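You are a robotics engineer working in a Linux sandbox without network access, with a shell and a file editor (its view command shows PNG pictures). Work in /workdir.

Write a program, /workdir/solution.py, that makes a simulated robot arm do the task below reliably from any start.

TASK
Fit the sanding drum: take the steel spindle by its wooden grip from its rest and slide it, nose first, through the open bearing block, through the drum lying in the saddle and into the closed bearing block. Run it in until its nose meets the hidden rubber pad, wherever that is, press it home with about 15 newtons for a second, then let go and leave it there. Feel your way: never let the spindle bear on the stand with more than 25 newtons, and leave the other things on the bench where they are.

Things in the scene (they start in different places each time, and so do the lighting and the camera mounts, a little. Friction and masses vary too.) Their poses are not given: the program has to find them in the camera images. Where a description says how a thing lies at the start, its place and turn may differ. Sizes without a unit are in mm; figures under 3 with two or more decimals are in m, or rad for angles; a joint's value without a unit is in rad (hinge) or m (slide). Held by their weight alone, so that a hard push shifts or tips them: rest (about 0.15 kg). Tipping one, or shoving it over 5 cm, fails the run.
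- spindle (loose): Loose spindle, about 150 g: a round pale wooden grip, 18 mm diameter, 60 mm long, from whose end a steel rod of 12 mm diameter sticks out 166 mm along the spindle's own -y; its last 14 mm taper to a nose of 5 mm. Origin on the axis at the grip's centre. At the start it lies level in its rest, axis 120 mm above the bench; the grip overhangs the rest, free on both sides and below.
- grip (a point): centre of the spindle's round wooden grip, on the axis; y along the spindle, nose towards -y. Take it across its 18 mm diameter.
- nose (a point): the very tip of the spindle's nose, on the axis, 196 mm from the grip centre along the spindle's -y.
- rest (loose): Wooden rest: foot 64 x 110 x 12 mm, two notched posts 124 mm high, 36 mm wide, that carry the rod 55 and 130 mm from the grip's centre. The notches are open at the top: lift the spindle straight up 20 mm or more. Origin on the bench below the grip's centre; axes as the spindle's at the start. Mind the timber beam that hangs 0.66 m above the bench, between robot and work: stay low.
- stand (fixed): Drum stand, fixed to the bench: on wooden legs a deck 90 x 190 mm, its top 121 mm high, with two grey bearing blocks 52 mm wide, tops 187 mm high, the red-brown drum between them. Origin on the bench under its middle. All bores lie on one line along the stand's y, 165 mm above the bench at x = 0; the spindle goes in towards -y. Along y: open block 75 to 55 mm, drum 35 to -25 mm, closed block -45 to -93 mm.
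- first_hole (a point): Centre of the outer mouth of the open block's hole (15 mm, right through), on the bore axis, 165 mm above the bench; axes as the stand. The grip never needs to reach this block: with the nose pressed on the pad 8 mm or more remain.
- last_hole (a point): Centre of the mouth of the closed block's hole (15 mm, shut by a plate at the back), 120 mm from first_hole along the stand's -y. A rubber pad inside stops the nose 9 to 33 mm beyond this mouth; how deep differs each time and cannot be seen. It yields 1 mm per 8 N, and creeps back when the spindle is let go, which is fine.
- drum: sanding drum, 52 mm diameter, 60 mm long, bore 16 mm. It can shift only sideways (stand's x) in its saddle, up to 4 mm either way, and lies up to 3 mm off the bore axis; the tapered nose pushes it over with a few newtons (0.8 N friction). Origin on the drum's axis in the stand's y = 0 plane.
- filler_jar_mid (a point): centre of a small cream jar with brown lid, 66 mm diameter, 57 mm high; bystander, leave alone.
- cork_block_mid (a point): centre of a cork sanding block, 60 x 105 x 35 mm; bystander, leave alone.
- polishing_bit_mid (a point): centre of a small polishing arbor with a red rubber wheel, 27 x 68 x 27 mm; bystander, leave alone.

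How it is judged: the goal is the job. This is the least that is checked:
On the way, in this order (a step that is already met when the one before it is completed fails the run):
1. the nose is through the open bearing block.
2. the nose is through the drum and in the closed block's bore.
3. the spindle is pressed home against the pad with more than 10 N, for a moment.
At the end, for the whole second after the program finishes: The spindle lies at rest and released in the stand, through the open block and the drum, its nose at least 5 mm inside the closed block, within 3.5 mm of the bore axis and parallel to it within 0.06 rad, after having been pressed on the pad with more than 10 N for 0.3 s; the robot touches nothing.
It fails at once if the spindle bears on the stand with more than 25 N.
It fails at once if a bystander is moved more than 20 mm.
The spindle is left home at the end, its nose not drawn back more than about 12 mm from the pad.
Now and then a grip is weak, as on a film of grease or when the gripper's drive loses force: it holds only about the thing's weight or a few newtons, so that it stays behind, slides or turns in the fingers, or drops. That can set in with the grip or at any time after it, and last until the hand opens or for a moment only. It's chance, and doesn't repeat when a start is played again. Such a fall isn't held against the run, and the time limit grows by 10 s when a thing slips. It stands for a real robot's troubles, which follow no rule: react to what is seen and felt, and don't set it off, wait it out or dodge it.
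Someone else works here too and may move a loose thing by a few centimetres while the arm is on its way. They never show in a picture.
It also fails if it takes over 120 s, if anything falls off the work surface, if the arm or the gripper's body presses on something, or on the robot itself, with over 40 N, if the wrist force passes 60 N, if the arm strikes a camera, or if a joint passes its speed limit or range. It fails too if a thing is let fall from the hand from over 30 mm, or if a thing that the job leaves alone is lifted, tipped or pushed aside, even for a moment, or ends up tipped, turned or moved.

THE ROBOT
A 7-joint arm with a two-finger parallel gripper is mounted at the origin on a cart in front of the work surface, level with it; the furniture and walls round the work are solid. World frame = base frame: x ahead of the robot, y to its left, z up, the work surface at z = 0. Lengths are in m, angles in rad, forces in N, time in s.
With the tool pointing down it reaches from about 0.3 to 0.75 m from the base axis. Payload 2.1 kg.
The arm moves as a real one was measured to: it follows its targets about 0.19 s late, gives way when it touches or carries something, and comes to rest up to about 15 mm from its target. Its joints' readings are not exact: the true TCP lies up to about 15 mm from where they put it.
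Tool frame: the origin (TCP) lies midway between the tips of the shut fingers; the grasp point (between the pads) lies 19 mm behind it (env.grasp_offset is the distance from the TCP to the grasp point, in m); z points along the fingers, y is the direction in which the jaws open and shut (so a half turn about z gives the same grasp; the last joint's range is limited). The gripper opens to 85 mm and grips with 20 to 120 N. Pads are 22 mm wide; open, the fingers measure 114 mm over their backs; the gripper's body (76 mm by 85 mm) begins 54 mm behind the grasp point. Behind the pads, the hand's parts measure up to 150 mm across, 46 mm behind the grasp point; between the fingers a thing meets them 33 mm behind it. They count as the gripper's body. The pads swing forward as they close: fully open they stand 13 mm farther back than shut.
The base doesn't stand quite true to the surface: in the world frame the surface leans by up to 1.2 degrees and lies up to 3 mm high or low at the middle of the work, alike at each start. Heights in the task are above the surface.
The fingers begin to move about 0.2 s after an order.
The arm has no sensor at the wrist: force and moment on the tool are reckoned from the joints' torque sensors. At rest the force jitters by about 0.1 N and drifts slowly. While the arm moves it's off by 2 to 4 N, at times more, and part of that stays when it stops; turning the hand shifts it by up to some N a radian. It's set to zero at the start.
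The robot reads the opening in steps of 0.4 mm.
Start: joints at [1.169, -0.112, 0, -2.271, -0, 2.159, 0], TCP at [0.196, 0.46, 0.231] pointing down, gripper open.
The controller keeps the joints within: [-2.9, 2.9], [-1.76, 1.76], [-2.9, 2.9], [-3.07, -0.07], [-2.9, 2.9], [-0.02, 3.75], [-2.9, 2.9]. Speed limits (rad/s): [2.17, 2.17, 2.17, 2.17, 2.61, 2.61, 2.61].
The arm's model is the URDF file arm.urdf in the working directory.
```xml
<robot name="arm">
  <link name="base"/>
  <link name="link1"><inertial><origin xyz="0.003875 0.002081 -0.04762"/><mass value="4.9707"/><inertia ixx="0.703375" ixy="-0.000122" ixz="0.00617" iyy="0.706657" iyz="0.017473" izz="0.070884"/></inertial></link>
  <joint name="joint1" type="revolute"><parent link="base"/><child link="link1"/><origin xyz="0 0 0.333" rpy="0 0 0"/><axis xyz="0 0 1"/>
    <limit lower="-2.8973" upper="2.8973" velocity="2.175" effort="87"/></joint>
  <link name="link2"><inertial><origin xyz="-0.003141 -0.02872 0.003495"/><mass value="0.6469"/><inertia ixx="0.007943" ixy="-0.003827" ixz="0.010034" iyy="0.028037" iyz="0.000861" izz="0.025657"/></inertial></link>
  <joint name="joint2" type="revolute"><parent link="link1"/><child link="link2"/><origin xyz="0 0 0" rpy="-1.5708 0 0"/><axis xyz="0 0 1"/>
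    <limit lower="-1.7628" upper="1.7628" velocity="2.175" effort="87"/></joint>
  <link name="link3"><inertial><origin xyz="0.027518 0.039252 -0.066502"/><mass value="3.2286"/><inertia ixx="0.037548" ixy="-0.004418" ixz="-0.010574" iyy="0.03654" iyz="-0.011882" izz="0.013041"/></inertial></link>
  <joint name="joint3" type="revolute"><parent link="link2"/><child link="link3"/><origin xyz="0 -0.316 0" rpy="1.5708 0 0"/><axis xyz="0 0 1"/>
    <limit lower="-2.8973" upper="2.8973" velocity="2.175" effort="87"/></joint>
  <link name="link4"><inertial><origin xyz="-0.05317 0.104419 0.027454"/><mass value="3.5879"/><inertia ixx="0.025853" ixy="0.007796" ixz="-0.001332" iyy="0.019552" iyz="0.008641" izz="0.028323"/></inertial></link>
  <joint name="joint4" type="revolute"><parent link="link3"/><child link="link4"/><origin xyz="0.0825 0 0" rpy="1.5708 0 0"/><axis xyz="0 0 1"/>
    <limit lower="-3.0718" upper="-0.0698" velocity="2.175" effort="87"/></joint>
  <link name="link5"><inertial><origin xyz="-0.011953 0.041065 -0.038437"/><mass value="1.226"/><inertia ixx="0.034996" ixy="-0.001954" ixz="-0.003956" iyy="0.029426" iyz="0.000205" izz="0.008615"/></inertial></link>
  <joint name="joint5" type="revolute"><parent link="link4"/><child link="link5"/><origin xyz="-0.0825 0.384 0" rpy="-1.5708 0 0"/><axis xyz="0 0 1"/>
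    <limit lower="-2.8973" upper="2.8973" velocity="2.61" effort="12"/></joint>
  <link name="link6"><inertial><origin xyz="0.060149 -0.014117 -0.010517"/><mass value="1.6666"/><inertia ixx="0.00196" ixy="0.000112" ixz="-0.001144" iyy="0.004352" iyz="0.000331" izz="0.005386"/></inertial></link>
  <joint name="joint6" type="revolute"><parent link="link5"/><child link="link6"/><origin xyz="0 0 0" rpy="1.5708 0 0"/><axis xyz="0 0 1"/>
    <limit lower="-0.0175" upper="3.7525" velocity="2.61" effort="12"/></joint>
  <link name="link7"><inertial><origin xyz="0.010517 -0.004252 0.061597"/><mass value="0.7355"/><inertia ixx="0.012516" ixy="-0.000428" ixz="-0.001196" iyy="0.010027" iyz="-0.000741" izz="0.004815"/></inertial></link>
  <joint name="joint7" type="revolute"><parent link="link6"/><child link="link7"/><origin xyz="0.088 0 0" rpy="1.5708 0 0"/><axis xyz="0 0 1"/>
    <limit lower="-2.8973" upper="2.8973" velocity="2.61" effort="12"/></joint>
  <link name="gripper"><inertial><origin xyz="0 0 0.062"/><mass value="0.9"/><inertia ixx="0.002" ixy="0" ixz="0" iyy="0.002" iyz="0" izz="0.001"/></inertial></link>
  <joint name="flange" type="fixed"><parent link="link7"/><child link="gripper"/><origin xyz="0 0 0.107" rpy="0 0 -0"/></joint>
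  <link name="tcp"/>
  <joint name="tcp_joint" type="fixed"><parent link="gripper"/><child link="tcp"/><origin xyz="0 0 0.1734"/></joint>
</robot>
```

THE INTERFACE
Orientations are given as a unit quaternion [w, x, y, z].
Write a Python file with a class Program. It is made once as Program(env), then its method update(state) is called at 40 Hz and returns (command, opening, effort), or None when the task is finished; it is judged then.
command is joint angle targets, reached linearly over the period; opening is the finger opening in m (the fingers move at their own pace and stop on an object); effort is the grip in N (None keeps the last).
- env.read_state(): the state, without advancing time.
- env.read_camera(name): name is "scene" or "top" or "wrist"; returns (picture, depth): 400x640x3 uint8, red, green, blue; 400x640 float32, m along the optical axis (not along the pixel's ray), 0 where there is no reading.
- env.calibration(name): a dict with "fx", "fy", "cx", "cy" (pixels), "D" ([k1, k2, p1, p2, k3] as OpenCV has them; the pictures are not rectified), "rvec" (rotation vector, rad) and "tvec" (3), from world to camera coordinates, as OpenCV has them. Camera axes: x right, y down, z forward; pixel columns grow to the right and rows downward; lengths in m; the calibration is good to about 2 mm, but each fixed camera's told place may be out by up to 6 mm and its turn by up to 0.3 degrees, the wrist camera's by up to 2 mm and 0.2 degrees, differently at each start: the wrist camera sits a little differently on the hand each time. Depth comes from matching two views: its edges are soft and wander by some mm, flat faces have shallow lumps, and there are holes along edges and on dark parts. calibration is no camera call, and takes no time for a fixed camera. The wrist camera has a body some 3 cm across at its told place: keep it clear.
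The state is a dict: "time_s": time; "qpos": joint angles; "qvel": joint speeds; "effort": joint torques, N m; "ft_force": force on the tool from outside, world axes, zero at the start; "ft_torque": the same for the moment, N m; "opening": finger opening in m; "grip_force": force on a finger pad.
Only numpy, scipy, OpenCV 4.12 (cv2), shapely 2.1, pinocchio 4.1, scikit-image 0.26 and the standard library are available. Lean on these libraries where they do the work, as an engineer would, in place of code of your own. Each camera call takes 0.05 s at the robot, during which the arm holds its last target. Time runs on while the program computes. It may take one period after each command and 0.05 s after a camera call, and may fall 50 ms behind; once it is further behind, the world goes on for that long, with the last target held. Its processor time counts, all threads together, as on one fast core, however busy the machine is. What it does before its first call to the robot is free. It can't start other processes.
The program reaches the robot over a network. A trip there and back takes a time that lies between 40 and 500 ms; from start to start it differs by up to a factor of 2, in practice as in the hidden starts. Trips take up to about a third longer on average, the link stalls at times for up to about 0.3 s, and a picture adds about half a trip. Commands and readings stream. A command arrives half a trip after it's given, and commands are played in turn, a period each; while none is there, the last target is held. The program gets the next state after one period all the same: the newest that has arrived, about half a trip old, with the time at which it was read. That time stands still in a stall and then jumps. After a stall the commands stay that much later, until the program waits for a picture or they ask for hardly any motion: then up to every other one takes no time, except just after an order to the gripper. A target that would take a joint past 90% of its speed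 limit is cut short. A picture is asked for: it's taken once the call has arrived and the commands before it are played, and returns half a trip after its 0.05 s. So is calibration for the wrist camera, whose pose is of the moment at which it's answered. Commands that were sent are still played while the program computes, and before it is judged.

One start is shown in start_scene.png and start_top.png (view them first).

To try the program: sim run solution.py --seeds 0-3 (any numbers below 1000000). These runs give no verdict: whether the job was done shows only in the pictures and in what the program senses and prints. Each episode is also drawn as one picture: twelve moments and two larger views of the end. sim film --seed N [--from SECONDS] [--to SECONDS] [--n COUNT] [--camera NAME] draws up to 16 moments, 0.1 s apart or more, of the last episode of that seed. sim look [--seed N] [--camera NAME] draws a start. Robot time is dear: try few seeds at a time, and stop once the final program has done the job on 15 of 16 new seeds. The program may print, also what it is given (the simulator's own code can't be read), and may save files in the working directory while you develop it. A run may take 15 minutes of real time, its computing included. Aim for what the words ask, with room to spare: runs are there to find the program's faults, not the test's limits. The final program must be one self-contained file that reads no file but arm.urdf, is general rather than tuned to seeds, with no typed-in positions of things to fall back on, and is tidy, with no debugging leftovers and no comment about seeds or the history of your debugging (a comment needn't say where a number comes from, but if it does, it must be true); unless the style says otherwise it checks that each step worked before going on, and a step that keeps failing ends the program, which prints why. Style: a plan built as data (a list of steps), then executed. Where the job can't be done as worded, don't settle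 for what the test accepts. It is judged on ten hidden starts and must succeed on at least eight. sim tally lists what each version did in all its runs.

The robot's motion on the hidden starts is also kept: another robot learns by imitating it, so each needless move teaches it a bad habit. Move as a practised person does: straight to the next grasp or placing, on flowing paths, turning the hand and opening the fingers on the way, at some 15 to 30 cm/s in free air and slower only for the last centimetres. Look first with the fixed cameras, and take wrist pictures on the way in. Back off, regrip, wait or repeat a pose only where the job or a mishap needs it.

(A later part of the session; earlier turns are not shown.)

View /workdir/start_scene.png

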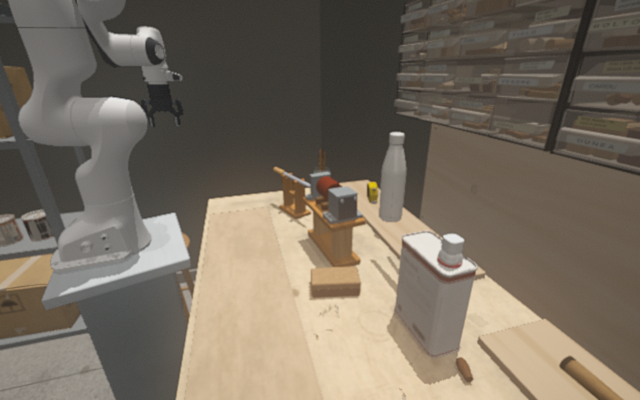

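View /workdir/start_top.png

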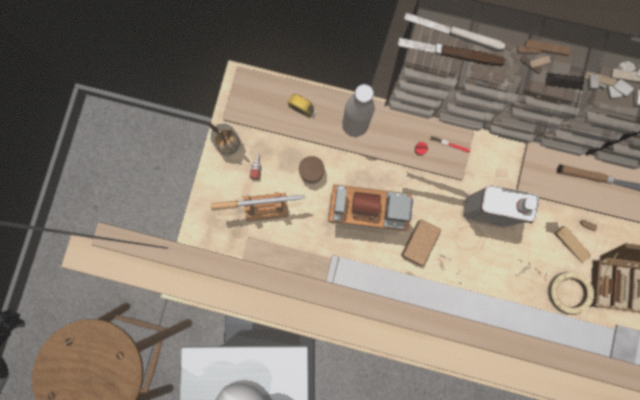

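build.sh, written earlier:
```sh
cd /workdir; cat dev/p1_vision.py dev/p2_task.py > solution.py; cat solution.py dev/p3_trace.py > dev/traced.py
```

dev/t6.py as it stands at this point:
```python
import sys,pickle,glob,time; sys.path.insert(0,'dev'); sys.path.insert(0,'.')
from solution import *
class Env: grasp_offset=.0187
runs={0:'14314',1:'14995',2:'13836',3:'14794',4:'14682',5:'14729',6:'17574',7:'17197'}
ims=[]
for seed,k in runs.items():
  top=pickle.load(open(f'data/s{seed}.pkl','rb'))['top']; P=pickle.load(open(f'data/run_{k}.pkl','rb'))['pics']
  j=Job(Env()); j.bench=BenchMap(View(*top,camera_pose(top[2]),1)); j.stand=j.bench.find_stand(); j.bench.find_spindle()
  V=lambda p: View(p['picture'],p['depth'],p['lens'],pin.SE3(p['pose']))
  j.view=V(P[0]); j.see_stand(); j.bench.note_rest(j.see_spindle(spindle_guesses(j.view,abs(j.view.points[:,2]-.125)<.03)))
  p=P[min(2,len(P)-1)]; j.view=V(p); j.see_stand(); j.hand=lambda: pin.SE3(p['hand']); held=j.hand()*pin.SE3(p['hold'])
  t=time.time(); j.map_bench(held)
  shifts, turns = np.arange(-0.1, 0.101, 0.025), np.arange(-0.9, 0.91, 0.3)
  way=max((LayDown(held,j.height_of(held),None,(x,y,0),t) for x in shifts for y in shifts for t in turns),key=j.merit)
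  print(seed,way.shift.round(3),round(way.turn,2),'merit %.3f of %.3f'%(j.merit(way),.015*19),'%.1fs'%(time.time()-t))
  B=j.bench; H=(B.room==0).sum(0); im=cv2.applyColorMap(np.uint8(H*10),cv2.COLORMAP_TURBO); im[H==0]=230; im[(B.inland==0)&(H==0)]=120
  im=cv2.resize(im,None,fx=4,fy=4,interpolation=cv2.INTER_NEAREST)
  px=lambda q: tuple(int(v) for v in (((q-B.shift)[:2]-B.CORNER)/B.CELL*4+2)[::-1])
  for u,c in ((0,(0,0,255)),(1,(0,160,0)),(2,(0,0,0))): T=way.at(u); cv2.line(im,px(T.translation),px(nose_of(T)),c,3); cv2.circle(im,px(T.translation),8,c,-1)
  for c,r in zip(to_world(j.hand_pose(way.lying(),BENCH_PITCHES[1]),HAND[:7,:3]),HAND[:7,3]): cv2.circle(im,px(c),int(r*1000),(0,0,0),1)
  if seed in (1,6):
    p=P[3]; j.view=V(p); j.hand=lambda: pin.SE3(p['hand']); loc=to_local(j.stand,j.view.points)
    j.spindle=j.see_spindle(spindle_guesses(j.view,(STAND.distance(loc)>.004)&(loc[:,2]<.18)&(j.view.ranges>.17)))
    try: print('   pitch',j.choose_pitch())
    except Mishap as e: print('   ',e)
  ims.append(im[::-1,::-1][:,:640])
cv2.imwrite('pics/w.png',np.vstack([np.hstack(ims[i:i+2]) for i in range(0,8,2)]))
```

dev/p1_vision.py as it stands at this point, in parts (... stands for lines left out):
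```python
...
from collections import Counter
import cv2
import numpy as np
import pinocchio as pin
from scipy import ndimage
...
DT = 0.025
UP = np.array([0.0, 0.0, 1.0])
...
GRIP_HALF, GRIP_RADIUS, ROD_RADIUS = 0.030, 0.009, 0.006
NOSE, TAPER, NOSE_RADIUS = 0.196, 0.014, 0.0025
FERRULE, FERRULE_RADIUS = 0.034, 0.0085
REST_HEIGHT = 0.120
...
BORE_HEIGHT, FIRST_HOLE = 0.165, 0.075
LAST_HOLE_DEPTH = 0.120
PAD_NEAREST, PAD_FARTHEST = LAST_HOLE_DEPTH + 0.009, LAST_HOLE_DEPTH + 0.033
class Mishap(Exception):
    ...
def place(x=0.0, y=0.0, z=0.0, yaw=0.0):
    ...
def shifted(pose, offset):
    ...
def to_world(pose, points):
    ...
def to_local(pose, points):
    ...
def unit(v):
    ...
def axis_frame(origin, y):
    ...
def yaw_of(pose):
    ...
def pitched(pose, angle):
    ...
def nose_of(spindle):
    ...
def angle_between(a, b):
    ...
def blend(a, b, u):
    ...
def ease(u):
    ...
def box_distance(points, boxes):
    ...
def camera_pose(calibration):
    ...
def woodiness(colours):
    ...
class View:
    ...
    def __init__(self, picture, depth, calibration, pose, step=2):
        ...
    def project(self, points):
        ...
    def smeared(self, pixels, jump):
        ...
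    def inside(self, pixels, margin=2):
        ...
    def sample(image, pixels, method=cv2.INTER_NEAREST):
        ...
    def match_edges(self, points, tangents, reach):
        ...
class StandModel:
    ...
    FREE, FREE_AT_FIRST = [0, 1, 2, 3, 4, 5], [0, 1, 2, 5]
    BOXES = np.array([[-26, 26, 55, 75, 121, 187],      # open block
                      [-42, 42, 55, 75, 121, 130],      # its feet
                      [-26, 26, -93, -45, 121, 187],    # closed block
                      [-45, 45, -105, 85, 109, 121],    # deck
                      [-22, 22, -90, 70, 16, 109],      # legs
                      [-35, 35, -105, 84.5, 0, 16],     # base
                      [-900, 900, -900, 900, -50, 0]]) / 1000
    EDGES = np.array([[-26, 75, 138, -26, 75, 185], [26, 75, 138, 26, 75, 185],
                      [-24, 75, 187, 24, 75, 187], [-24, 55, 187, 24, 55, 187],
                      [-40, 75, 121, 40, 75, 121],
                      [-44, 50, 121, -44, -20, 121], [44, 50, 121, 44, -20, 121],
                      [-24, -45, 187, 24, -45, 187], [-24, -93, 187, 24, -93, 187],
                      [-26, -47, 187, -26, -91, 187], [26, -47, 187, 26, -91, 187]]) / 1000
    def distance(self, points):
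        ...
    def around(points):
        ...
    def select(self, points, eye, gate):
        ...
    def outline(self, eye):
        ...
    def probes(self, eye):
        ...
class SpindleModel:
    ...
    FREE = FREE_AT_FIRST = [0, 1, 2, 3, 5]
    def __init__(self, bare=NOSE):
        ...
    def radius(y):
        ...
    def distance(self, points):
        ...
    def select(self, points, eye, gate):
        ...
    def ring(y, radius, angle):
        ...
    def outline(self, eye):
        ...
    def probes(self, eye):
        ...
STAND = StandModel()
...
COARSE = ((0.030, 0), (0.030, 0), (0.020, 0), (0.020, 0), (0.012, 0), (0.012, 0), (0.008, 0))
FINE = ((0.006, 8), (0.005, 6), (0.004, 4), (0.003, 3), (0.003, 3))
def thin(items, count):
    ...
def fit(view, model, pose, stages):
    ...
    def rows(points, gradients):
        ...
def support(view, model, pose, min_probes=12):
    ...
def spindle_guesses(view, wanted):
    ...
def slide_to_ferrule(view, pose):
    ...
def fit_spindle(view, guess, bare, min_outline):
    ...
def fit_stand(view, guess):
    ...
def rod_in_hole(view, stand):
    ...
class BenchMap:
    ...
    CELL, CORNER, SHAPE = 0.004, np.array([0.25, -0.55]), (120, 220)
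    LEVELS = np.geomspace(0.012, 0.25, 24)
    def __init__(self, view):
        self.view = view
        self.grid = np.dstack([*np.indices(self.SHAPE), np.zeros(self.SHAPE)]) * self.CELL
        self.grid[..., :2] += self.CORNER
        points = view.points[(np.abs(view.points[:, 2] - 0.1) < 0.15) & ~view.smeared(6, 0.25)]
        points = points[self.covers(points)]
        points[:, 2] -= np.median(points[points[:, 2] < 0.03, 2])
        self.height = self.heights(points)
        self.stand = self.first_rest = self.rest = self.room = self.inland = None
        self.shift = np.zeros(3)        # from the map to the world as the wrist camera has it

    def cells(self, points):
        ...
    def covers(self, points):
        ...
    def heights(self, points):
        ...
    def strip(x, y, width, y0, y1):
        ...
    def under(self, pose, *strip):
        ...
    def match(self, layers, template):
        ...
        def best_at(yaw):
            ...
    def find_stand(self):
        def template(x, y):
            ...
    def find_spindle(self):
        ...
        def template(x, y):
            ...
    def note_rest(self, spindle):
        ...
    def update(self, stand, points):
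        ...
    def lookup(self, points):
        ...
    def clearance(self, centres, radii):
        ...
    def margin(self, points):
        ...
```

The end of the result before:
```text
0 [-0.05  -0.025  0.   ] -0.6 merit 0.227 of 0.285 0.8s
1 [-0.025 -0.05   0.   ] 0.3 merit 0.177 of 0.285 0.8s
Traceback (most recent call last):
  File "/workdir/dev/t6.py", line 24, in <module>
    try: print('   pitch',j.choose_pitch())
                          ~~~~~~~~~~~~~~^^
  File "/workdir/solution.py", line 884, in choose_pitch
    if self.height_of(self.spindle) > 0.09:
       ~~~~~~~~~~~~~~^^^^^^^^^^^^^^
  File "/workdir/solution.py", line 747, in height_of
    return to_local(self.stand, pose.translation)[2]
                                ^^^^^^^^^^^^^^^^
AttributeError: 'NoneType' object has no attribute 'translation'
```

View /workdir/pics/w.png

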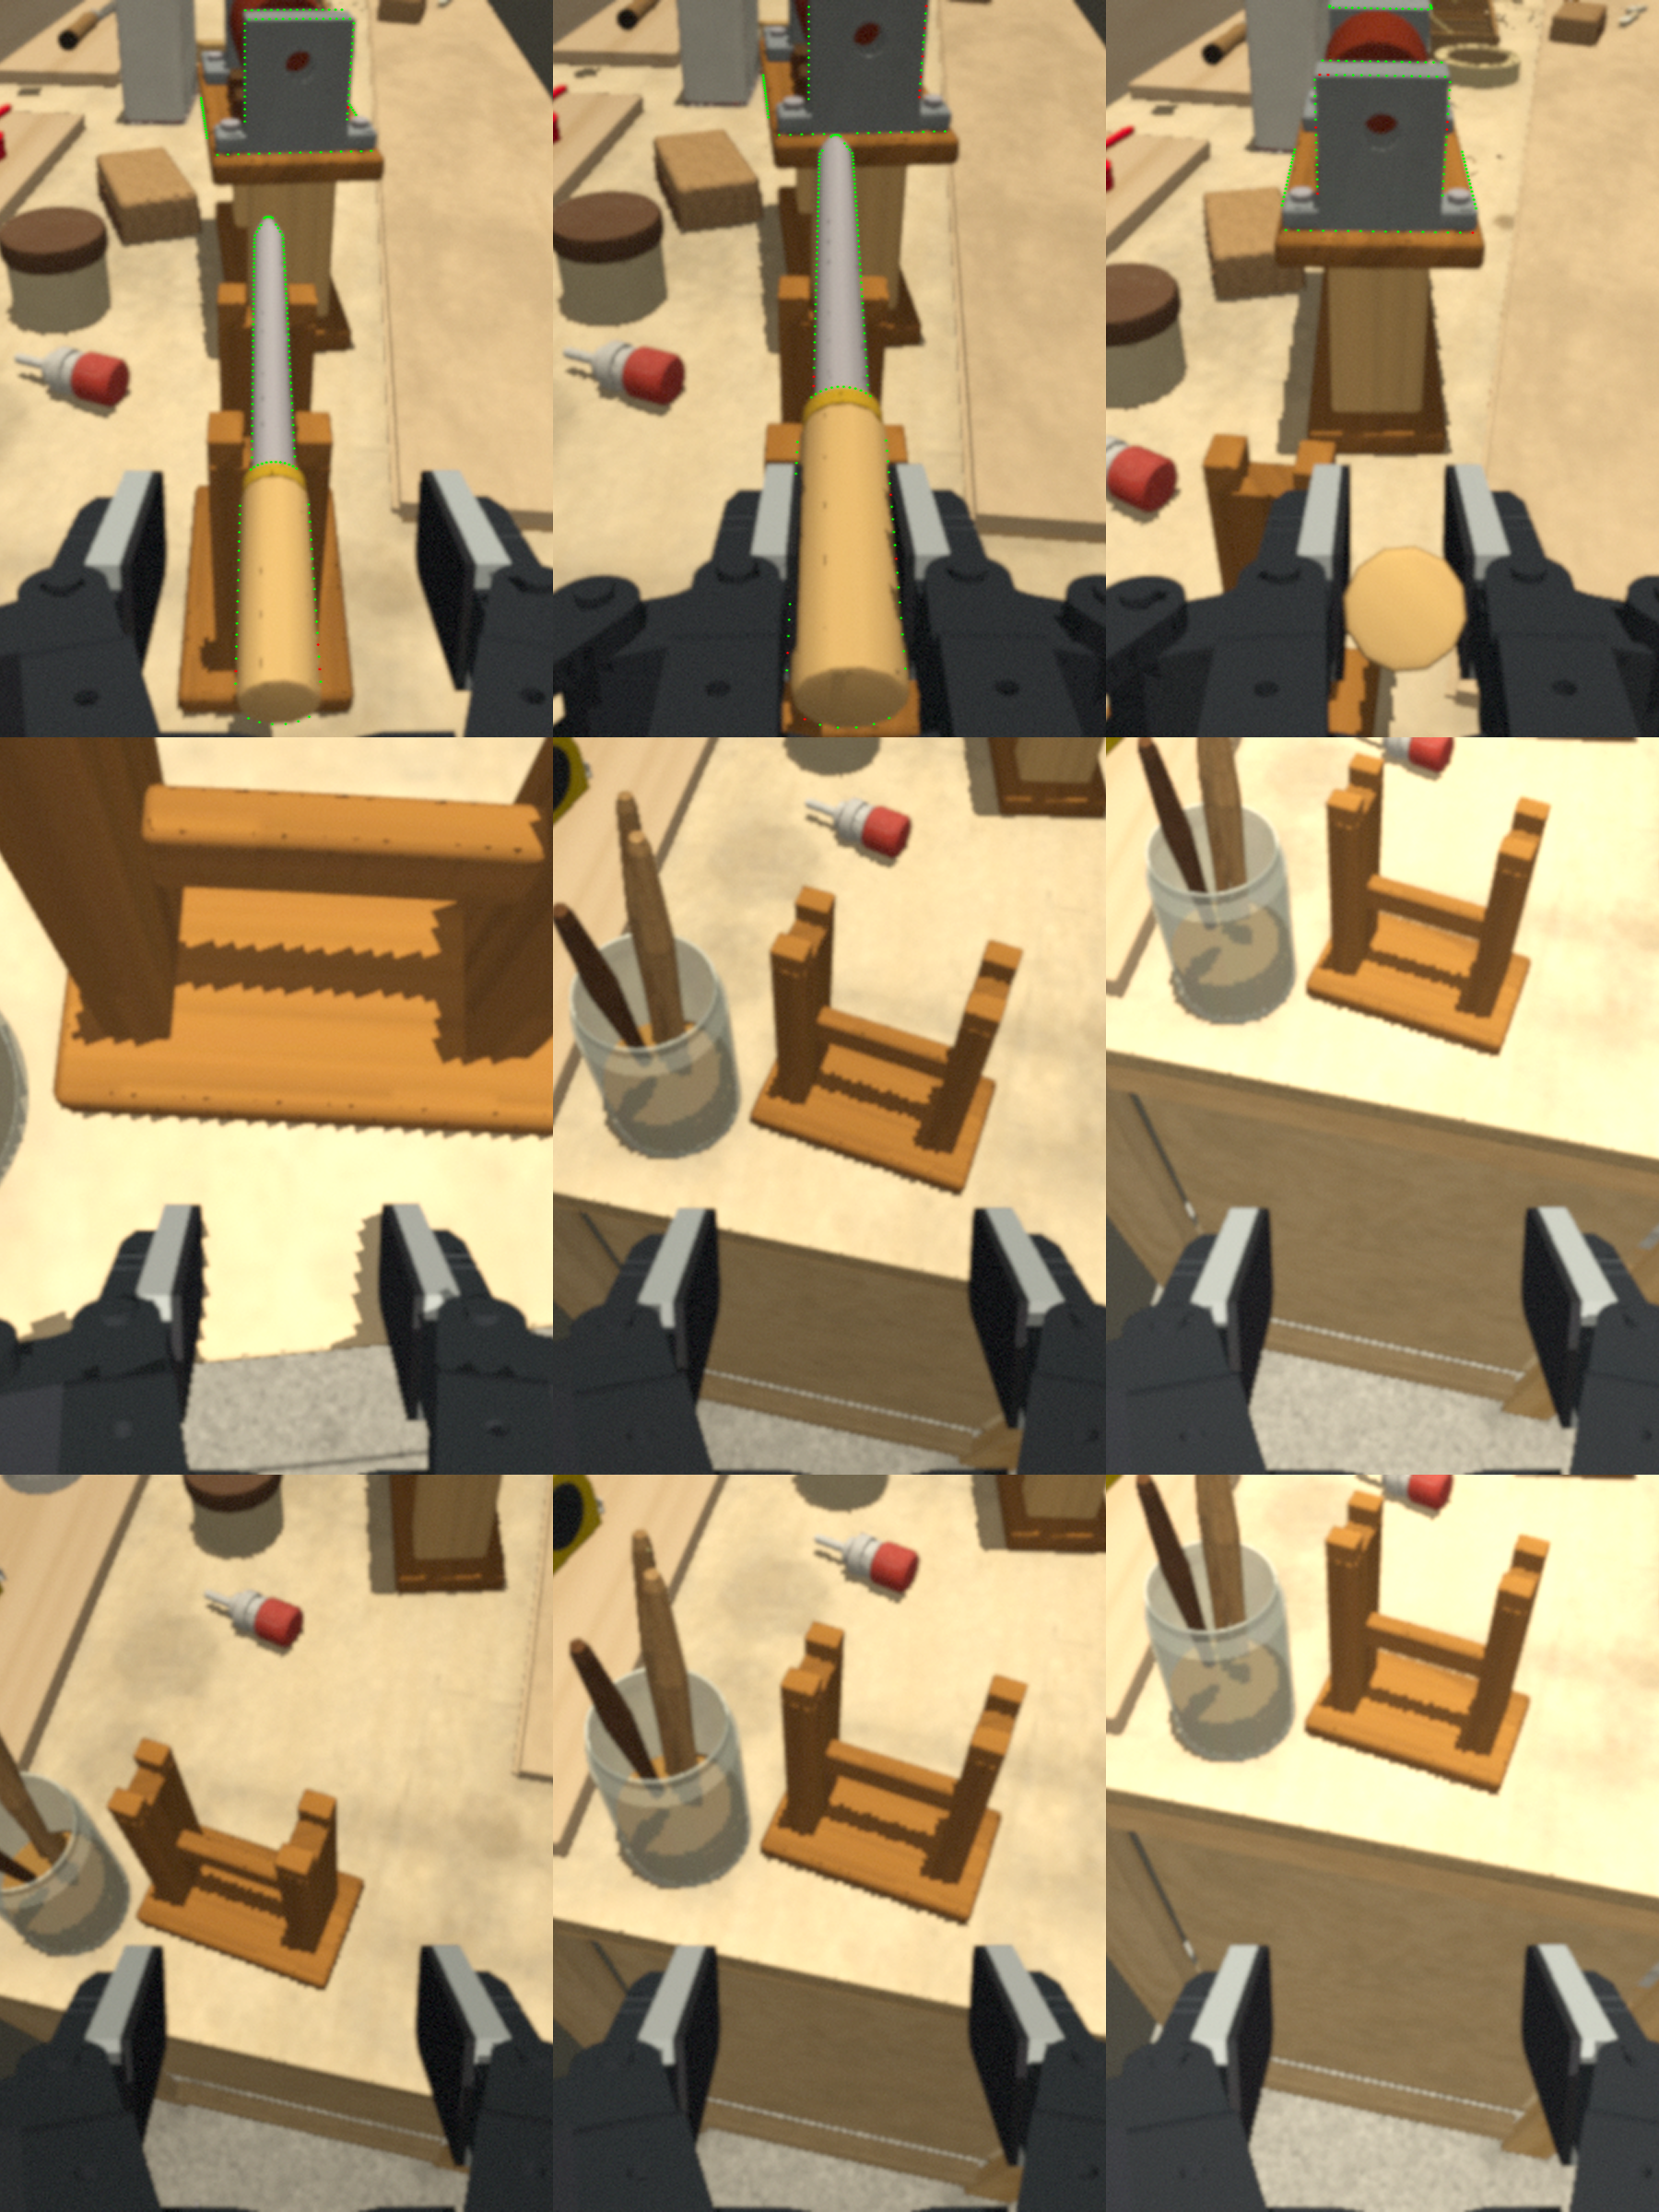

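```bash
cd /workdir; wc -l dev/p1_vision.py dev/p2_task.py; sed -i 's/p=P\[3\]; j.view/p=P[-1]; j.view/' dev/t6.py; OMP_NUM_THREADS=1 python dev/t6.py
```

View /workdir/pics/w.png

```text
  555 dev/p1_vision.py
  645 dev/p2_task.py
 1200 total
0 [-0.05  -0.025  0.   ] -0.6 merit 0.227 of 0.285 0.9s
1 [-0.025 -0.05   0.   ] 0.3 merit 0.177 of 0.285 0.9s
   pitch 0.7853981633974483
2 [0.05  0.025 0.   ] -0.3 merit 0.276 of 0.285 1.3s
3 [-0.025 -0.05   0.   ] 0.3 merit 0.189 of 0.285 0.9s
4 [ 0.075 -0.05   0.   ] -0.6 merit 0.267 of 0.285 0.9s
5 [-0.05 -0.1   0.  ] -0.3 merit 0.157 of 0.285 0.9s
6 [ 0.075 -0.075  0.   ] -0.6 merit 0.224 of 0.285 0.9s
    the hand has no room at the grip
7 [-0.05 -0.    0.  ] -0.0 merit 0.234 of 0.285 1.0s
```

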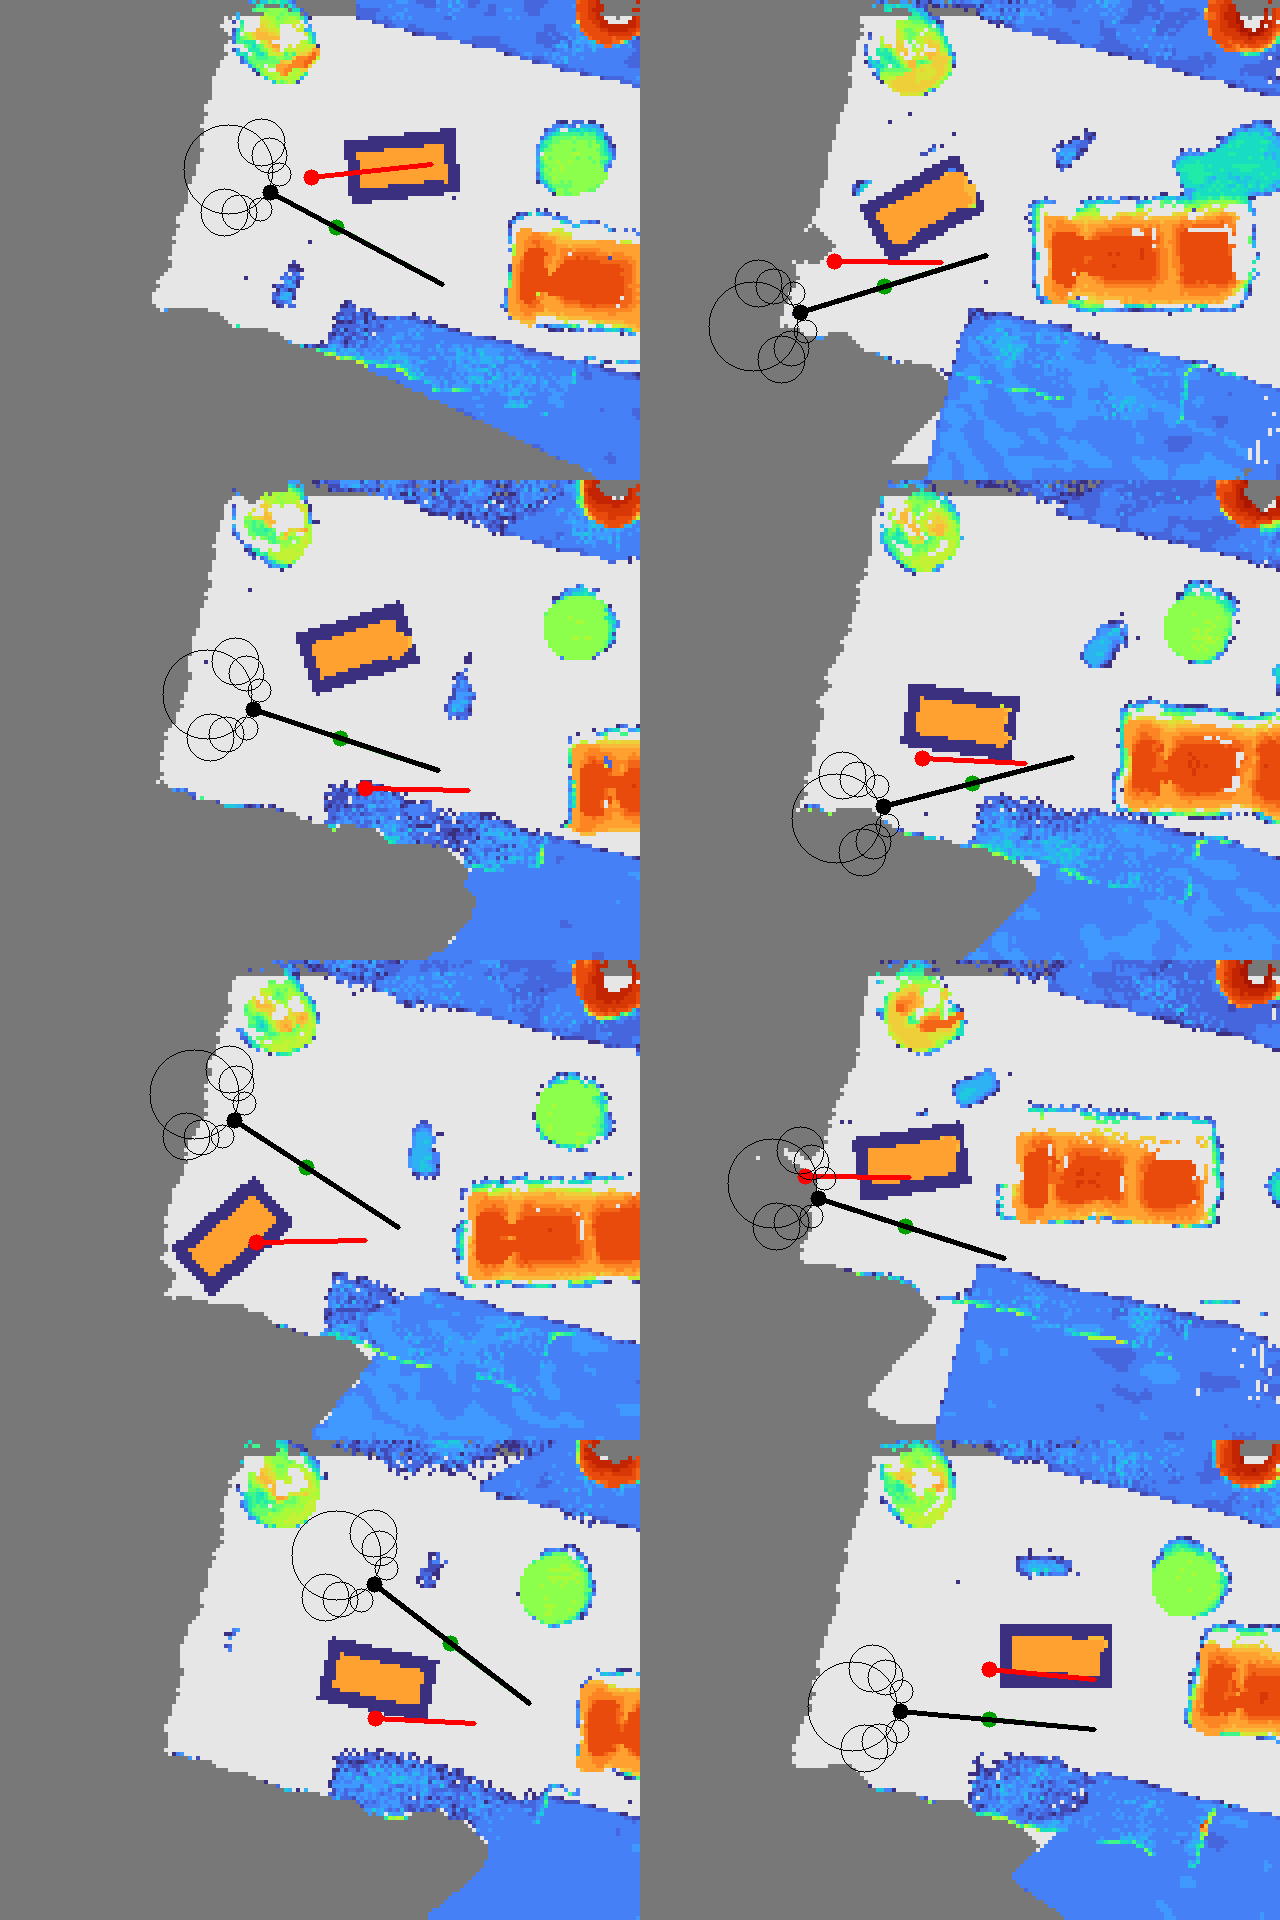

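```bash
cd /workdir; sed -i 's/view.smeared(6, 0.25)/view.smeared(8, 0.25)/' dev/p1_vision.py; sh dev/build.sh; cat dev/p1_vision.py | sed -n 1,555p
```

```bash
cd /workdir; sed -n 1,330p dev/p2_task.py
```

```bash
cd /workdir; sed -n 331,700p dev/p2_task.py
```

```text
"""Fit the sanding drum: take the spindle from its rest and press it home in the stand.

The hand takes the grip pitched well forward, so that the wrist camera sees the
spindle and the stand in one picture; lining them up then needs no exact
kinematics. The arm's stiffness and friction are fed forward, which makes it
track closely while it stays soft enough for the tapered nose to find the bores.

Poses are pinocchio SE3 in the world frame; units are m, rad, N and s.
"""
from collections import Counter

import cv2
import numpy as np
import pinocchio as pin
from scipy import ndimage

cv2.setNumThreads(1)

DT = 0.025
UP = np.array([0.0, 0.0, 1.0])

# The spindle, along its own y from the centre of the grip.
GRIP_HALF, GRIP_RADIUS, ROD_RADIUS = 0.030, 0.009, 0.006
NOSE, TAPER, NOSE_RADIUS = 0.196, 0.014, 0.0025
FERRULE, FERRULE_RADIUS = 0.034, 0.0085
REST_HEIGHT = 0.120

# The stand, in its own frame. A nose's "depth" counts from the first hole inwards.
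BORE_HEIGHT, FIRST_HOLE = 0.165, 0.075
LAST_HOLE_DEPTH = 0.120
PAD_NEAREST, PAD_FARTHEST = LAST_HOLE_DEPTH + 0.009, LAST_HOLE_DEPTH + 0.033


class Mishap(Exception):
    """A step did not work."""


# ------------------------------------------------------------------ geometry

def place(x=0.0, y=0.0, z=0.0, yaw=0.0):
    return pin.SE3(pin.exp3(UP * yaw), np.array([x, y, z], float))


def shifted(pose, offset):
    return pin.SE3(pose.rotation, pose.translation + offset)


def to_world(pose, points):
    return np.asarray(points) @ pose.rotation.T + pose.translation


def to_local(pose, points):
    return (np.asarray(points) - pose.translation) @ pose.rotation


def unit(v):
    return v / np.maximum(np.linalg.norm(v, axis=-1, keepdims=True), 1e-9)


def axis_frame(origin, y):
    """The frame with the given y axis whose x axis is level."""
    y = unit(y)
    x = unit(np.cross(y, UP))
    return pin.SE3(np.c_[x, y, np.cross(x, y)], np.array(origin))


def yaw_of(pose):
    return np.arctan2(-pose.rotation[0, 1], pose.rotation[1, 1])


def pitched(pose, angle):
    """A spindle's pose with the nose swung down about the grip."""
    return pose * pin.SE3(pin.exp3(np.array([angle, 0, 0])), np.zeros(3))


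def nose_of(spindle):
    return to_world(spindle, [0, -NOSE, 0])


def angle_between(a, b):
    """Angle between the y axes of two poses."""
    return np.arccos(np.clip(a.rotation[:, 1] @ b.rotation[:, 1], -1, 1))


def blend(a, b, u):
    turn = pin.log3(a.rotation.T @ b.rotation)
    return pin.SE3(a.rotation @ pin.exp3(u * turn),
                   a.translation + u * (b.translation - a.translation))


def ease(u):
    u = np.clip(u, 0, 1)
    return u ** 3 * (10 - 15 * u + 6 * u * u)


def box_distance(points, boxes):
    """Signed distance to the nearest of some boxes (x0, x1, y0, y1, z0, z1)."""
    low, high = boxes[:, ::2], boxes[:, 1::2]
    d = np.abs(points[:, None] - (low + high) / 2) - (high - low) / 2
    return (np.linalg.norm(np.maximum(d, 0), axis=2) + np.minimum(d.max(axis=2), 0)).min(axis=1)


# -------------------------------------------------------------------- vision

def camera_pose(calibration):
    rotation = pin.exp3(np.asarray(calibration["rvec"], float))
    return pin.SE3(rotation, np.asarray(calibration["tvec"], float)).inverse()


def woodiness(colours):
    """0 for grey steel, 1 for wood."""
    red, blue = colours[..., 0].astype(float), colours[..., 2].astype(float)
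    return np.clip(((red - blue) / (red + blue + 1) - 0.1) / 0.2, 0, 1)


class View:
    """One picture with its depth, as seen from a known camera pose."""

    def __init__(self, picture, depth, calibration, pose, step=2):
        self.picture, self.depth, self.pose = picture, depth, pose
        c = calibration
        self.matrix = np.array([[c["fx"], 0, c["cx"]], [0, c["fy"], c["cy"]], [0, 0, 1]])
        self.distortion = np.asarray(c["D"], float)
        self.smooth = cv2.GaussianBlur(picture.astype(np.float32), (0, 0), 0.6)
        self.nearest = cv2.erode(np.where(depth > 0, depth, 9).astype(np.float32), np.ones((3, 3)))
        rows, columns = np.nonzero(depth[::step, ::step] > 0)
        self.rows, self.columns = step * rows, step * columns
        rays = cv2.undistortPoints(np.c_[self.columns, self.rows].astype(np.float32)[:, None],
                                   self.matrix, self.distortion)[:, 0]
        self.ranges = depth[self.rows, self.columns]
        self.points = to_world(pose, np.c_[rays, np.ones(len(rays))] * self.ranges[:, None])
        self.colours = picture[self.rows, self.columns]

    def project(self, points):
        """Pixels of world points, and their depths."""
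        local = to_local(self.pose, points)
        ray = local[..., :2] / np.maximum(local[..., 2:], 1e-3)
        r2 = np.minimum((ray ** 2).sum(axis=-1, keepdims=True), 2)
        k1, k2, _, _, k3 = self.distortion
        ray = ray * (1 + r2 * (k1 + r2 * (k2 + r2 * k3)))
        return ray * self.matrix[[0, 1], [0, 1]] + self.matrix[:2, 2], local[..., 2]

    def smeared(self, pixels, jump):
        """Which points have, within some pixels, something nearer by more than a jump."""
        nearest = cv2.erode(self.nearest, np.ones((2 * pixels - 1,) * 2))
        return self.ranges - nearest[self.rows, self.columns] > jump

    def inside(self, pixels, margin=2):
        size = np.array(self.depth.shape[::-1])
        return np.all((pixels > margin) & (pixels < size - 1 - margin), axis=-1)

    @staticmethod
    def sample(image, pixels, method=cv2.INTER_NEAREST):
        grid = np.atleast_2d(pixels[..., 0]), np.atleast_2d(pixels[..., 1])
        values = cv2.remap(image, *np.float32(grid), method, borderMode=cv2.BORDER_REPLICATE)
        return values.reshape(pixels.shape[:-1] + image.shape[2:])

    def match_edges(self, points, tangents, reach):
        """Look across model edges for edges in the picture, up to `reach` pixels away.

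        Returns which points are in sight, their normals in the picture, the
        pixels found and a weight for each.
        """
        pixels, depths = self.project(points)
        along = unit(self.project(points + 1e-3 * tangents)[0] - pixels)
        normals = along[:, ::-1] * [1, -1]
        seen = self.inside(pixels) & (self.sample(self.nearest, pixels) > depths - 0.015)
        steps = np.arange(-reach - 1, reach + 1.01, 0.5)
        lines = pixels[:, None] + steps[:, None] * normals[:, None]
        profile = sum(self.sample(self.smooth, lines + k * along[:, None], cv2.INTER_LINEAR)
                      for k in (-1, 0, 1)) / 3
        slope = np.linalg.norm(profile[:, 2:] - profile[:, :-2], axis=2)
        before, middle, after = slope[:, :-2], slope[:, 1:-1], slope[:, 2:]
        offsets = steps[2:-2]
        score = middle * (middle >= before) * (middle > after) * np.exp(-(offsets / reach) ** 2)
        best = np.arange(len(points)), score.argmax(axis=1)
        bend = np.minimum(before[best] - 2 * middle[best] + after[best], -1e-6)
        offset = offsets[best[1]] + np.clip(0.25 * (before[best] - after[best]) / bend, -0.5, 0.5)
        weights = np.clip((score[best] - 1.5) / 6, 0, 1)
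        return seen, normals, pixels + offset[:, None] * normals, weights


class StandModel:
    """The stand and the bench under it, as boxes and sharp edges."""

    FREE, FREE_AT_FIRST = [0, 1, 2, 3, 4, 5], [0, 1, 2, 5]
    BOXES = np.array([[-26, 26, 55, 75, 121, 187],      # open block
                      [-42, 42, 55, 75, 121, 130],      # its feet
                      [-26, 26, -93, -45, 121, 187],    # closed block
                      [-45, 45, -105, 85, 109, 121],    # deck
                      [-22, 22, -90, 70, 16, 109],      # legs
                      [-35, 35, -105, 84.5, 0, 16],     # base
                      [-900, 900, -900, 900, -50, 0]]) / 1000
    EDGES = np.array([[-26, 75, 138, -26, 75, 185], [26, 75, 138, 26, 75, 185],
                      [-24, 75, 187, 24, 75, 187], [-24, 55, 187, 24, 55, 187],
                      [-40, 75, 121, 40, 75, 121],
                      [-44, 50, 121, -44, -20, 121], [44, 50, 121, 44, -20, 121],
                      [-24, -45, 187, 24, -45, 187], [-24, -93, 187, 24, -93, 187],
                      [-26, -47, 187, -26, -91, 187], [26, -47, 187, 26, -91, 187]]) / 1000

    def distance(self, points):
        return box_distance(points, self.BOXES)

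    @staticmethod
    def around(points):
        return points[(np.abs(points[:, 0]) < 0.13) & (np.abs(points[:, 1] - 0.07) < 0.18)]

    def select(self, points, eye, gate):
        """Low points must lie close from the start, so that boards on the bench don't count."""
        points = self.around(points)
        high = (points[:, 2] > 0.03) & (np.abs(points[:, 0]) < 0.045 + gate) & (points[:, 1] < 0.085 + gate)
        high, low = thin(points[high], 700), thin(points[points[:, 2] < 0.03], 500)
        return np.vstack([high[np.abs(self.distance(high)) < gate],
                          low[np.abs(self.distance(low)) < min(gate, 0.005)]])

    def outline(self, eye):
        starts, ends = self.EDGES[:, :3], self.EDGES[:, 3:]
        points = np.linspace(starts, ends, 16, axis=1).reshape(-1, 3)
        return points, np.repeat(unit(ends - starts), 16, axis=0)

    def probes(self, eye):
        """Points of the surface that the depth picture should confirm."""
        return np.array([[x, y, z] for x in (-0.016, 0.016)
                         for y, heights in ((0.075, np.arange(0.127, 0.182, 0.006)),
                                            (0.070, np.arange(0.030, 0.080, 0.010)))
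                         for z in heights])


class SpindleModel:
    """The spindle as a solid of revolution; its roll is left alone."""

    FREE = FREE_AT_FIRST = [0, 1, 2, 3, 5]

    def __init__(self, bare=NOSE):
        """`bare` is how far from the grip's centre the rod is out in the open."""
        self.bare = bare
        stations = np.r_[np.linspace(0.026, -0.026, 18), np.linspace(-0.045, -0.193, 44)]
        self.stations = stations[(stations > -bare) | (stations > -GRIP_HALF)]

    @staticmethod
    def radius(y):
        rod = np.interp(y, [-NOSE, TAPER - NOSE], [NOSE_RADIUS, ROD_RADIUS])
        return np.where(y > -GRIP_HALF, GRIP_RADIUS, rod)

    def distance(self, points):
        y, radial = points[:, 1], np.hypot(points[:, 0], points[:, 2])
        rod = np.maximum(radial - self.radius(np.minimum(y, -0.1)), np.maximum(-NOSE - y, y))
        return np.minimum(rod, np.maximum(radial - GRIP_RADIUS, np.abs(y) - GRIP_HALF))

    def select(self, points, eye, gate):
        """Depth is blurred at the outline, so only the strip that faces the camera is used."""
        across = unit(np.cross(eye, [0, 1, 0]))
        points = points[np.abs(points @ across) < max(0.003, gate - 0.002)]
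        y = points[:, 1]
        clear_of_ends = (y > TAPER - self.bare) & (y < GRIP_HALF - 0.004) & (np.abs(y + 0.04) > 0.013)
        return thin(points[clear_of_ends & (np.abs(self.distance(points)) < gate)], 400)

    @staticmethod
    def ring(y, radius, angle):
        return np.stack(np.broadcast_arrays(radius * np.cos(angle), y, radius * np.sin(angle)), -1)

    def outline(self, eye):
        facing, radii = np.arctan2(eye[2], eye[0]), self.radius(self.stations)
        grazing = np.arccos(np.minimum(radii / np.hypot(eye[0], eye[2]), 1))
        points = [self.ring(self.stations, radii, facing + side * grazing) for side in (-1, 1)]
        tangents = [np.tile([0.0, 1.0, 0.0], (2 * len(radii), 1))]
        rims = [(-FERRULE, FERRULE_RADIUS, 12), (GRIP_HALF, GRIP_RADIUS, 6)]
        for y, radius, count in rims + [(-NOSE, NOSE_RADIUS, 6)] * int(self.bare >= NOSE):
            angles = facing + np.linspace(-0.8, 0.8, count) + (np.pi if eye[1] > y > 0 else 0)
            points.append(self.ring(y, radius, angles))
            tangents.append(self.ring(0.0, 1.0, angles + np.pi / 2))
        return np.vstack(points), np.vstack(tangents)

    def probes(self, eye):
        return self.ring(self.stations, self.radius(self.stations), np.arctan2(eye[2], eye[0]))


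STAND = StandModel()

# Stages of a fit: how far off a depth point (m) and an edge (pixels, 0: no edges) may lie.
COARSE = ((0.030, 0), (0.030, 0), (0.020, 0), (0.020, 0), (0.012, 0), (0.012, 0), (0.008, 0))
FINE = ((0.006, 8), (0.005, 6), (0.004, 4), (0.003, 3), (0.003, 3))


def thin(items, count):
    return items[::max(1, -(-len(items) // count))]


def fit(view, model, pose, stages):
    """Refine a model's pose on the depth points and edges of a view (robust Gauss-Newton)."""
    def rows(points, gradients):
        return np.c_[gradients, np.cross(points, gradients)]

    nudges = 1e-4 * np.eye(3)
    damping = np.diag([200.0] * 3 + [40.0] * 3) ** 2
    nearby = view.points[np.linalg.norm(view.points - pose.translation, axis=1) < 0.3]
    for gate, reach in stages:
        eye = to_local(pose, view.pose.translation)
        points = model.select(to_local(pose, nearby), eye, gate)
        gaps = model.distance(points)
        slopes = np.stack([model.distance(points + d) - gaps for d in nudges], 1) / 1e-4
        jacobian, errors = rows(points, slopes) / (0.5 * gate), gaps / (0.5 * gate)
        if reach:
            outline, tangents = model.outline(eye)
            seen, normals, found, weights = view.match_edges(
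                to_world(pose, outline), tangents @ pose.rotation.T, reach)
            weights = weights * seen / (0.3 * reach)
            gaps, *nudged = [((found - view.project(to_world(pose, outline + d))[0]) * normals).sum(1)
                             for d in (0, *nudges)]
            slopes = (gaps - np.array(nudged)).T / 1e-4
            jacobian = np.vstack([jacobian, rows(outline, slopes) * weights[:, None]])
            errors = np.r_[errors, gaps * weights]
        free = model.FREE if reach else model.FREE_AT_FIRST
        jacobian, twist = jacobian[:, free], np.zeros(6)
        for _ in range(6):
            trusted = jacobian.T / (1 + (errors - jacobian @ twist[free]) ** 2)
            twist[free] = np.linalg.solve(trusted @ jacobian + damping[np.ix_(free, free)],
                                          trusted @ errors)
        pose = pose * pin.exp6(twist)
    return pose


def support(view, model, pose, min_probes=12):
    """The shares of a model's visible surface and outline that a view bears out."""
    eye = to_local(pose, view.pose.translation)
    pixels, depths = view.project(to_world(pose, model.probes(eye)))
    measured = view.sample(view.depth, pixels)
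    in_sight = view.inside(pixels) & (measured > depths - 0.015)
    outline, tangents = model.outline(eye)
    outline = to_world(pose, outline)
    seen, _, found, weights = view.match_edges(outline, tangents @ pose.rotation.T, 3)
    sharp = (np.linalg.norm(found - view.project(outline)[0], axis=1) < 2) & (weights > 0.1)
    return ((in_sight & (np.abs(measured - depths) < 0.004)).sum() / max(in_sight.sum(), min_probes),
            (seen & sharp).sum() / max(seen.sum(), 30))


def spindle_guesses(view, wanted):
    """Likely spindle poses among the wanted points: a thin straight ridge, steel then wood."""
    chosen = np.flatnonzero(wanted)
    if len(chosen) < 20:
        return []
    chosen = thin(chosen, 12000)
    pixels, ranges = np.c_[view.columns[chosen], view.rows[chosen]], view.ranges[chosen]
    span = (0.013 * view.matrix[0, 0] / ranges)[:, None]
    ridge = np.zeros(len(chosen), bool)
    for angle in np.arange(4) * np.pi / 4:
        sides = [view.sample(view.depth, pixels + k * span * [np.cos(angle), np.sin(angle)])
                 for k in (-1, 1)]
        sides = [np.where(side > 0, side - ranges, 0.02) for side in sides]
        ridge |= (np.minimum(*sides) > 0.003) & (sides[0] + sides[1] > 0.016)
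    chosen = chosen[ridge]
    if len(chosen) < 20:
        return []
    cells = np.round(view.points[chosen] / 0.003).astype(int)
    chosen = thin(chosen[np.unique(cells, axis=0, return_index=True)[1]], 2000)
    points, wood = view.points[chosen], woodiness(view.colours[chosen])
    points = points + ROD_RADIUS * unit(points - view.pose.translation)

    pitch, bins = 0.005, 120
    y = np.arange(-44, 11) * pitch + pitch / 2
    on_grip, on_rod = np.abs(y) < GRIP_HALF, (y < -GRIP_HALF) & (y > -NOSE)
    beyond = ~on_grip & ~on_rod
    kernels = 1.0 * on_rod - 0.5 * on_grip - beyond, 1.5 * on_grip - 0.5 * on_rod - beyond
    pairs = np.random.default_rng(0).integers(len(points), size=(6000, 2))
    gaps = np.linalg.norm(points[pairs[:, 0]] - points[pairs[:, 1]], axis=1)
    ranked = []
    for i, j in pairs[(gaps > 0.05) & (gaps < 0.2) & (wood[pairs[:, 0]] < 0.5)][:400]:
        axis = unit(points[j] - points[i])
        offsets = points - points[i]
        along = offsets @ axis
        close = ((offsets ** 2).sum(axis=1) - along ** 2 < 0.005 ** 2) & (np.abs(along) < 0.29)
        index = (along[close] / pitch + bins / 2).astype(int)
        hits = np.bincount(index, minlength=bins)
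        wooden = np.bincount(index, wood[close], bins) / np.maximum(hits, 1)
        for sign in (1, -1):
            score = (np.correlate(((hits > 0) - wooden)[::sign], kernels[0])
                     + np.correlate(wooden[::sign], kernels[1]))
            centre = (score.argmax() + 44 - bins / 2) * pitch
            ranked.append((score.max(), points[i] + sign * centre * axis, sign * axis))
    guesses = []
    for _, origin, axis in sorted(ranked, key=lambda r: -r[0])[:60]:
        if all(np.linalg.norm(origin - g.translation) > 0.02 for g in guesses):
            guesses.append(axis_frame(origin, axis))
    return guesses[:4]


def slide_to_ferrule(view, pose):
    """Slide a spindle pose along its axis to where the picture turns from steel to brass."""
    eye = to_local(pose, view.pose.translation)
    shifts = np.arange(-0.024, 0.0241, 0.0005)
    line = SpindleModel.ring(shifts - FERRULE, FERRULE_RADIUS, np.arctan2(eye[2], eye[0]))
    pixels, depths = view.project(to_world(pose, line))
    wood = woodiness(view.sample(view.smooth, pixels, cv2.INTER_LINEAR))
    hidden = ~view.inside(pixels) | (view.sample(view.nearest, pixels) < depths - 0.015)
    rise = np.correlate(np.where(hidden, np.nan, wood), np.repeat([-1, 1], 6) / 6, "same")
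    rise = np.nan_to_num(rise[6:-6])
    return pose * place(y=shifts[6 + rise.argmax()]) if rise.max() > 0.4 else pose


def fit_spindle(view, guess, bare, min_outline):
    """The spindle's pose near a guess, or None if the view doesn't bear it out."""
    model = SpindleModel(bare)
    pose = fit(view, model, guess, COARSE[-1:] * 2 + FINE[:1])
    pose = fit(view, model, slide_to_ferrule(view, pose), FINE)
    surface, outline = support(view, model, pose)
    grip, _ = support(view, SpindleModel(GRIP_HALF), pose, min_probes=5)
    if min(surface, grip) < 0.7 or outline < min_outline:
        return None
    return axis_frame(pose.translation, pose.rotation[:, 1])


def fit_stand(view, guess):
    """The stand's pose near a guess, or None if the view doesn't bear it out."""
    if view.inside(view.project(to_world(guess, STAND.probes(None)))[0]).sum() < 12:
        return None
    heights = STAND.around(to_local(guess, view.points))[:, 2]
    heights = heights[np.abs(heights) < 0.035]
    floor = np.percentile(heights, 15) if len(heights) > 200 else 0.0
    starts = [(guess * place(x, y, floor), COARSE)
              for x, y in ((0, 0), (0.015, 0), (-0.015, 0), (0, 0.015), (0, -0.015))]
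    starts.insert(1, (guess, COARSE[-3:]))
    best, best_score = None, 1.62
    for start, stages in starts:
        pose = fit(view, STAND, start, stages + FINE)
        surface, outline = support(view, STAND, pose)
        if surface + outline > best_score:
            best, best_score = pose, surface + outline
            if surface > 0.75 and outline > 0.9:
                break
    return best


def rod_in_hole(view, stand):
    """Whether a view shows something round sticking out of the first hole."""
    line = np.linspace(0.002, 0.008, 7)[:, None] * [0, 1, 0] + [0, FIRST_HOLE, BORE_HEIGHT + 0.004]
    pixels, depths = view.project(to_world(stand, line))
    behind = view.sample(view.depth, pixels) - depths
    return np.mean(view.inside(pixels) & (behind > -0.02) & (behind < 0.002)) > 0.6


class BenchMap:
    """A height map of the work area from the top camera: for finding things, and free room."""

    CELL, CORNER, SHAPE = 0.004, np.array([0.25, -0.55]), (120, 220)
    LEVELS = np.geomspace(0.012, 0.25, 24)

    def __init__(self, view):
        self.view = view
        self.grid = np.dstack([*np.indices(self.SHAPE), np.zeros(self.SHAPE)]) * self.CELL
        self.grid[..., :2] += self.CORNER
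        points = view.points[(np.abs(view.points[:, 2] - 0.1) < 0.15) & ~view.smeared(8, 0.25)]
        points = points[self.covers(points)]
        points[:, 2] -= np.median(points[points[:, 2] < 0.03, 2])
        self.height = self.heights(points)
        self.stand = self.first_rest = self.rest = self.room = self.inland = None
        self.shift = np.zeros(3)        # from the map to the world as the wrist camera has it

    def cells(self, points):
        return np.round((points[:, :2] - self.CORNER) / self.CELL).astype(int)

    def covers(self, points):
        cells = self.cells(points)
        return np.all((cells >= 0) & (cells < self.SHAPE), axis=1)

    def heights(self, points):
        height = np.full(self.SHAPE, -1.0)
        np.maximum.at(height, tuple(self.cells(points).T), points[:, 2])
        return height

    @staticmethod
    def strip(x, y, width, y0, y1):
        return (np.abs(x) < width / 2) & (y > y0) & (y < y1)

    def under(self, pose, *strip):
        local = to_local(place(*pose.translation, yaw_of(pose)), self.grid)
        return self.strip(local[..., 0], local[..., 1], *strip)

    def match(self, layers, template):
        """The level pose at which a template best matches the layers, and its score."""
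        u, v = (np.indices((73, 73)) - 36) * self.CELL

        def best_at(yaw):
            c, s = np.cos(yaw), np.sin(yaw)
            score = sum(cv2.filter2D(np.float32(layer), -1, np.float32(kernel),
                                     borderType=cv2.BORDER_CONSTANT)
                        for layer, kernel in zip(layers, template(c * u + s * v, c * v - s * u)))
            return score.max(), yaw, np.unravel_index(score.argmax(), score.shape)

        _, yaw, _ = max(map(best_at, np.arange(-np.pi, np.pi, 0.12)))
        score, yaw, cell = max(map(best_at, yaw + np.arange(-0.1, 0.11, 0.02)))
        return place(*self.grid[cell], yaw), score

    def find_stand(self):
        def template(x, y):
            tops = sum(self.strip(x, y, 0.052, *span) for span in
                       ((0.055, 0.075), (-0.025, 0.035), (-0.093, -0.045)))
            deck = self.strip(x, y, 0.09, -0.105, 0.085)
            return 2.0 * tops - deck, deck - 0.5 * self.strip(x, y, 0.13, -0.125, 0.105)

        self.stand, score = self.match([np.abs(self.height - 0.185) < 0.025, self.height > 0.09], template)
        if score < 450:
            raise Mishap("the top camera doesn't show the stand")
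        return self.stand

    def find_spindle(self):
        middle = (NOSE - GRIP_HALF) / 2

        def template(x, y):
            y = y - middle
            body = (self.strip(x, y, 0.016, -0.19, 0.03) | self.strip(x, y, 0.036, -0.063, -0.047)
                    | self.strip(x, y, 0.036, -0.138, -0.122))
            grip, rod = self.strip(x, y, 0.012, -0.028, 0.028), self.strip(x, y, 0.008, -0.18, -0.035)
            return (1.5 * body - 0.5 * self.strip(x, y, 0.07, -0.22, 0.055),
                    50 * (grip / grip.sum() - rod / rod.sum()))

        raised = np.where(self.height > 0.15, -1.0, self.height > 0.07)
        raised[self.under(self.stand, 0.11, -0.115, 0.1)] = 0
        pixels = self.view.project(self.grid + REST_HEIGHT * UP)[0]
        wood = woodiness(self.view.sample(self.view.picture, pixels, cv2.INTER_LINEAR))
        pose, score = self.match([raised, wood], template)
        if score < 60:
            raise Mishap("the top camera doesn't show the spindle in its rest")
        self.first_rest = pose * place(y=middle, z=REST_HEIGHT)
        return self.first_rest

    def note_rest(self, spindle):
        """The wrist camera's first sight of the spindle tells where the rest stands now."""
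        self.rest = self.rest or spindle

    def update(self, stand, points):
        """Work out the free room anew, adding points from the wrist camera."""
        self.shift = stand.translation - self.stand.translation
        points = np.c_[points[:, :2] - self.shift[:2], to_local(stand, points)[:, 2]]
        height = np.maximum(np.where(self.under(self.first_rest, 0.08, -0.215, 0.05),
                                     np.minimum(self.height, 0), self.height),
                            ndimage.median_filter(self.heights(points[self.covers(points)]), 3))
        rest = shifted(self.rest or self.first_rest, -self.shift)
        for strip, top in (((0.064, -0.148, -0.037), 0.013), ((0.036, -0.136, -0.049), 0.124)):
            height = np.maximum(height, np.where(self.under(rest, *strip), top, -1))
        self.room = np.array([ndimage.distance_transform_edt(height < level, sampling=self.CELL)
                              for level in self.LEVELS])
        on_bench = ndimage.binary_closing(height > -0.02, iterations=4)
        self.inland = ndimage.distance_transform_edt(on_bench, sampling=self.CELL)

    def lookup(self, points):
        return tuple(np.clip(self.cells(points - self.shift), 0, np.array(self.SHAPE) - 1).T)

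    def clearance(self, centres, radii):
        """The sideways gap between each of some spheres and the things on the bench."""
        level = np.searchsorted(self.LEVELS, centres[:, 2] - self.shift[2] - 0.7 * radii) - 1
        return self.room[(np.maximum(level, 0), *self.lookup(centres))] - radii

    def margin(self, points):
        """How far points are from the edge of the bench as far as it was seen."""
        return self.inland[self.lookup(points)]
```

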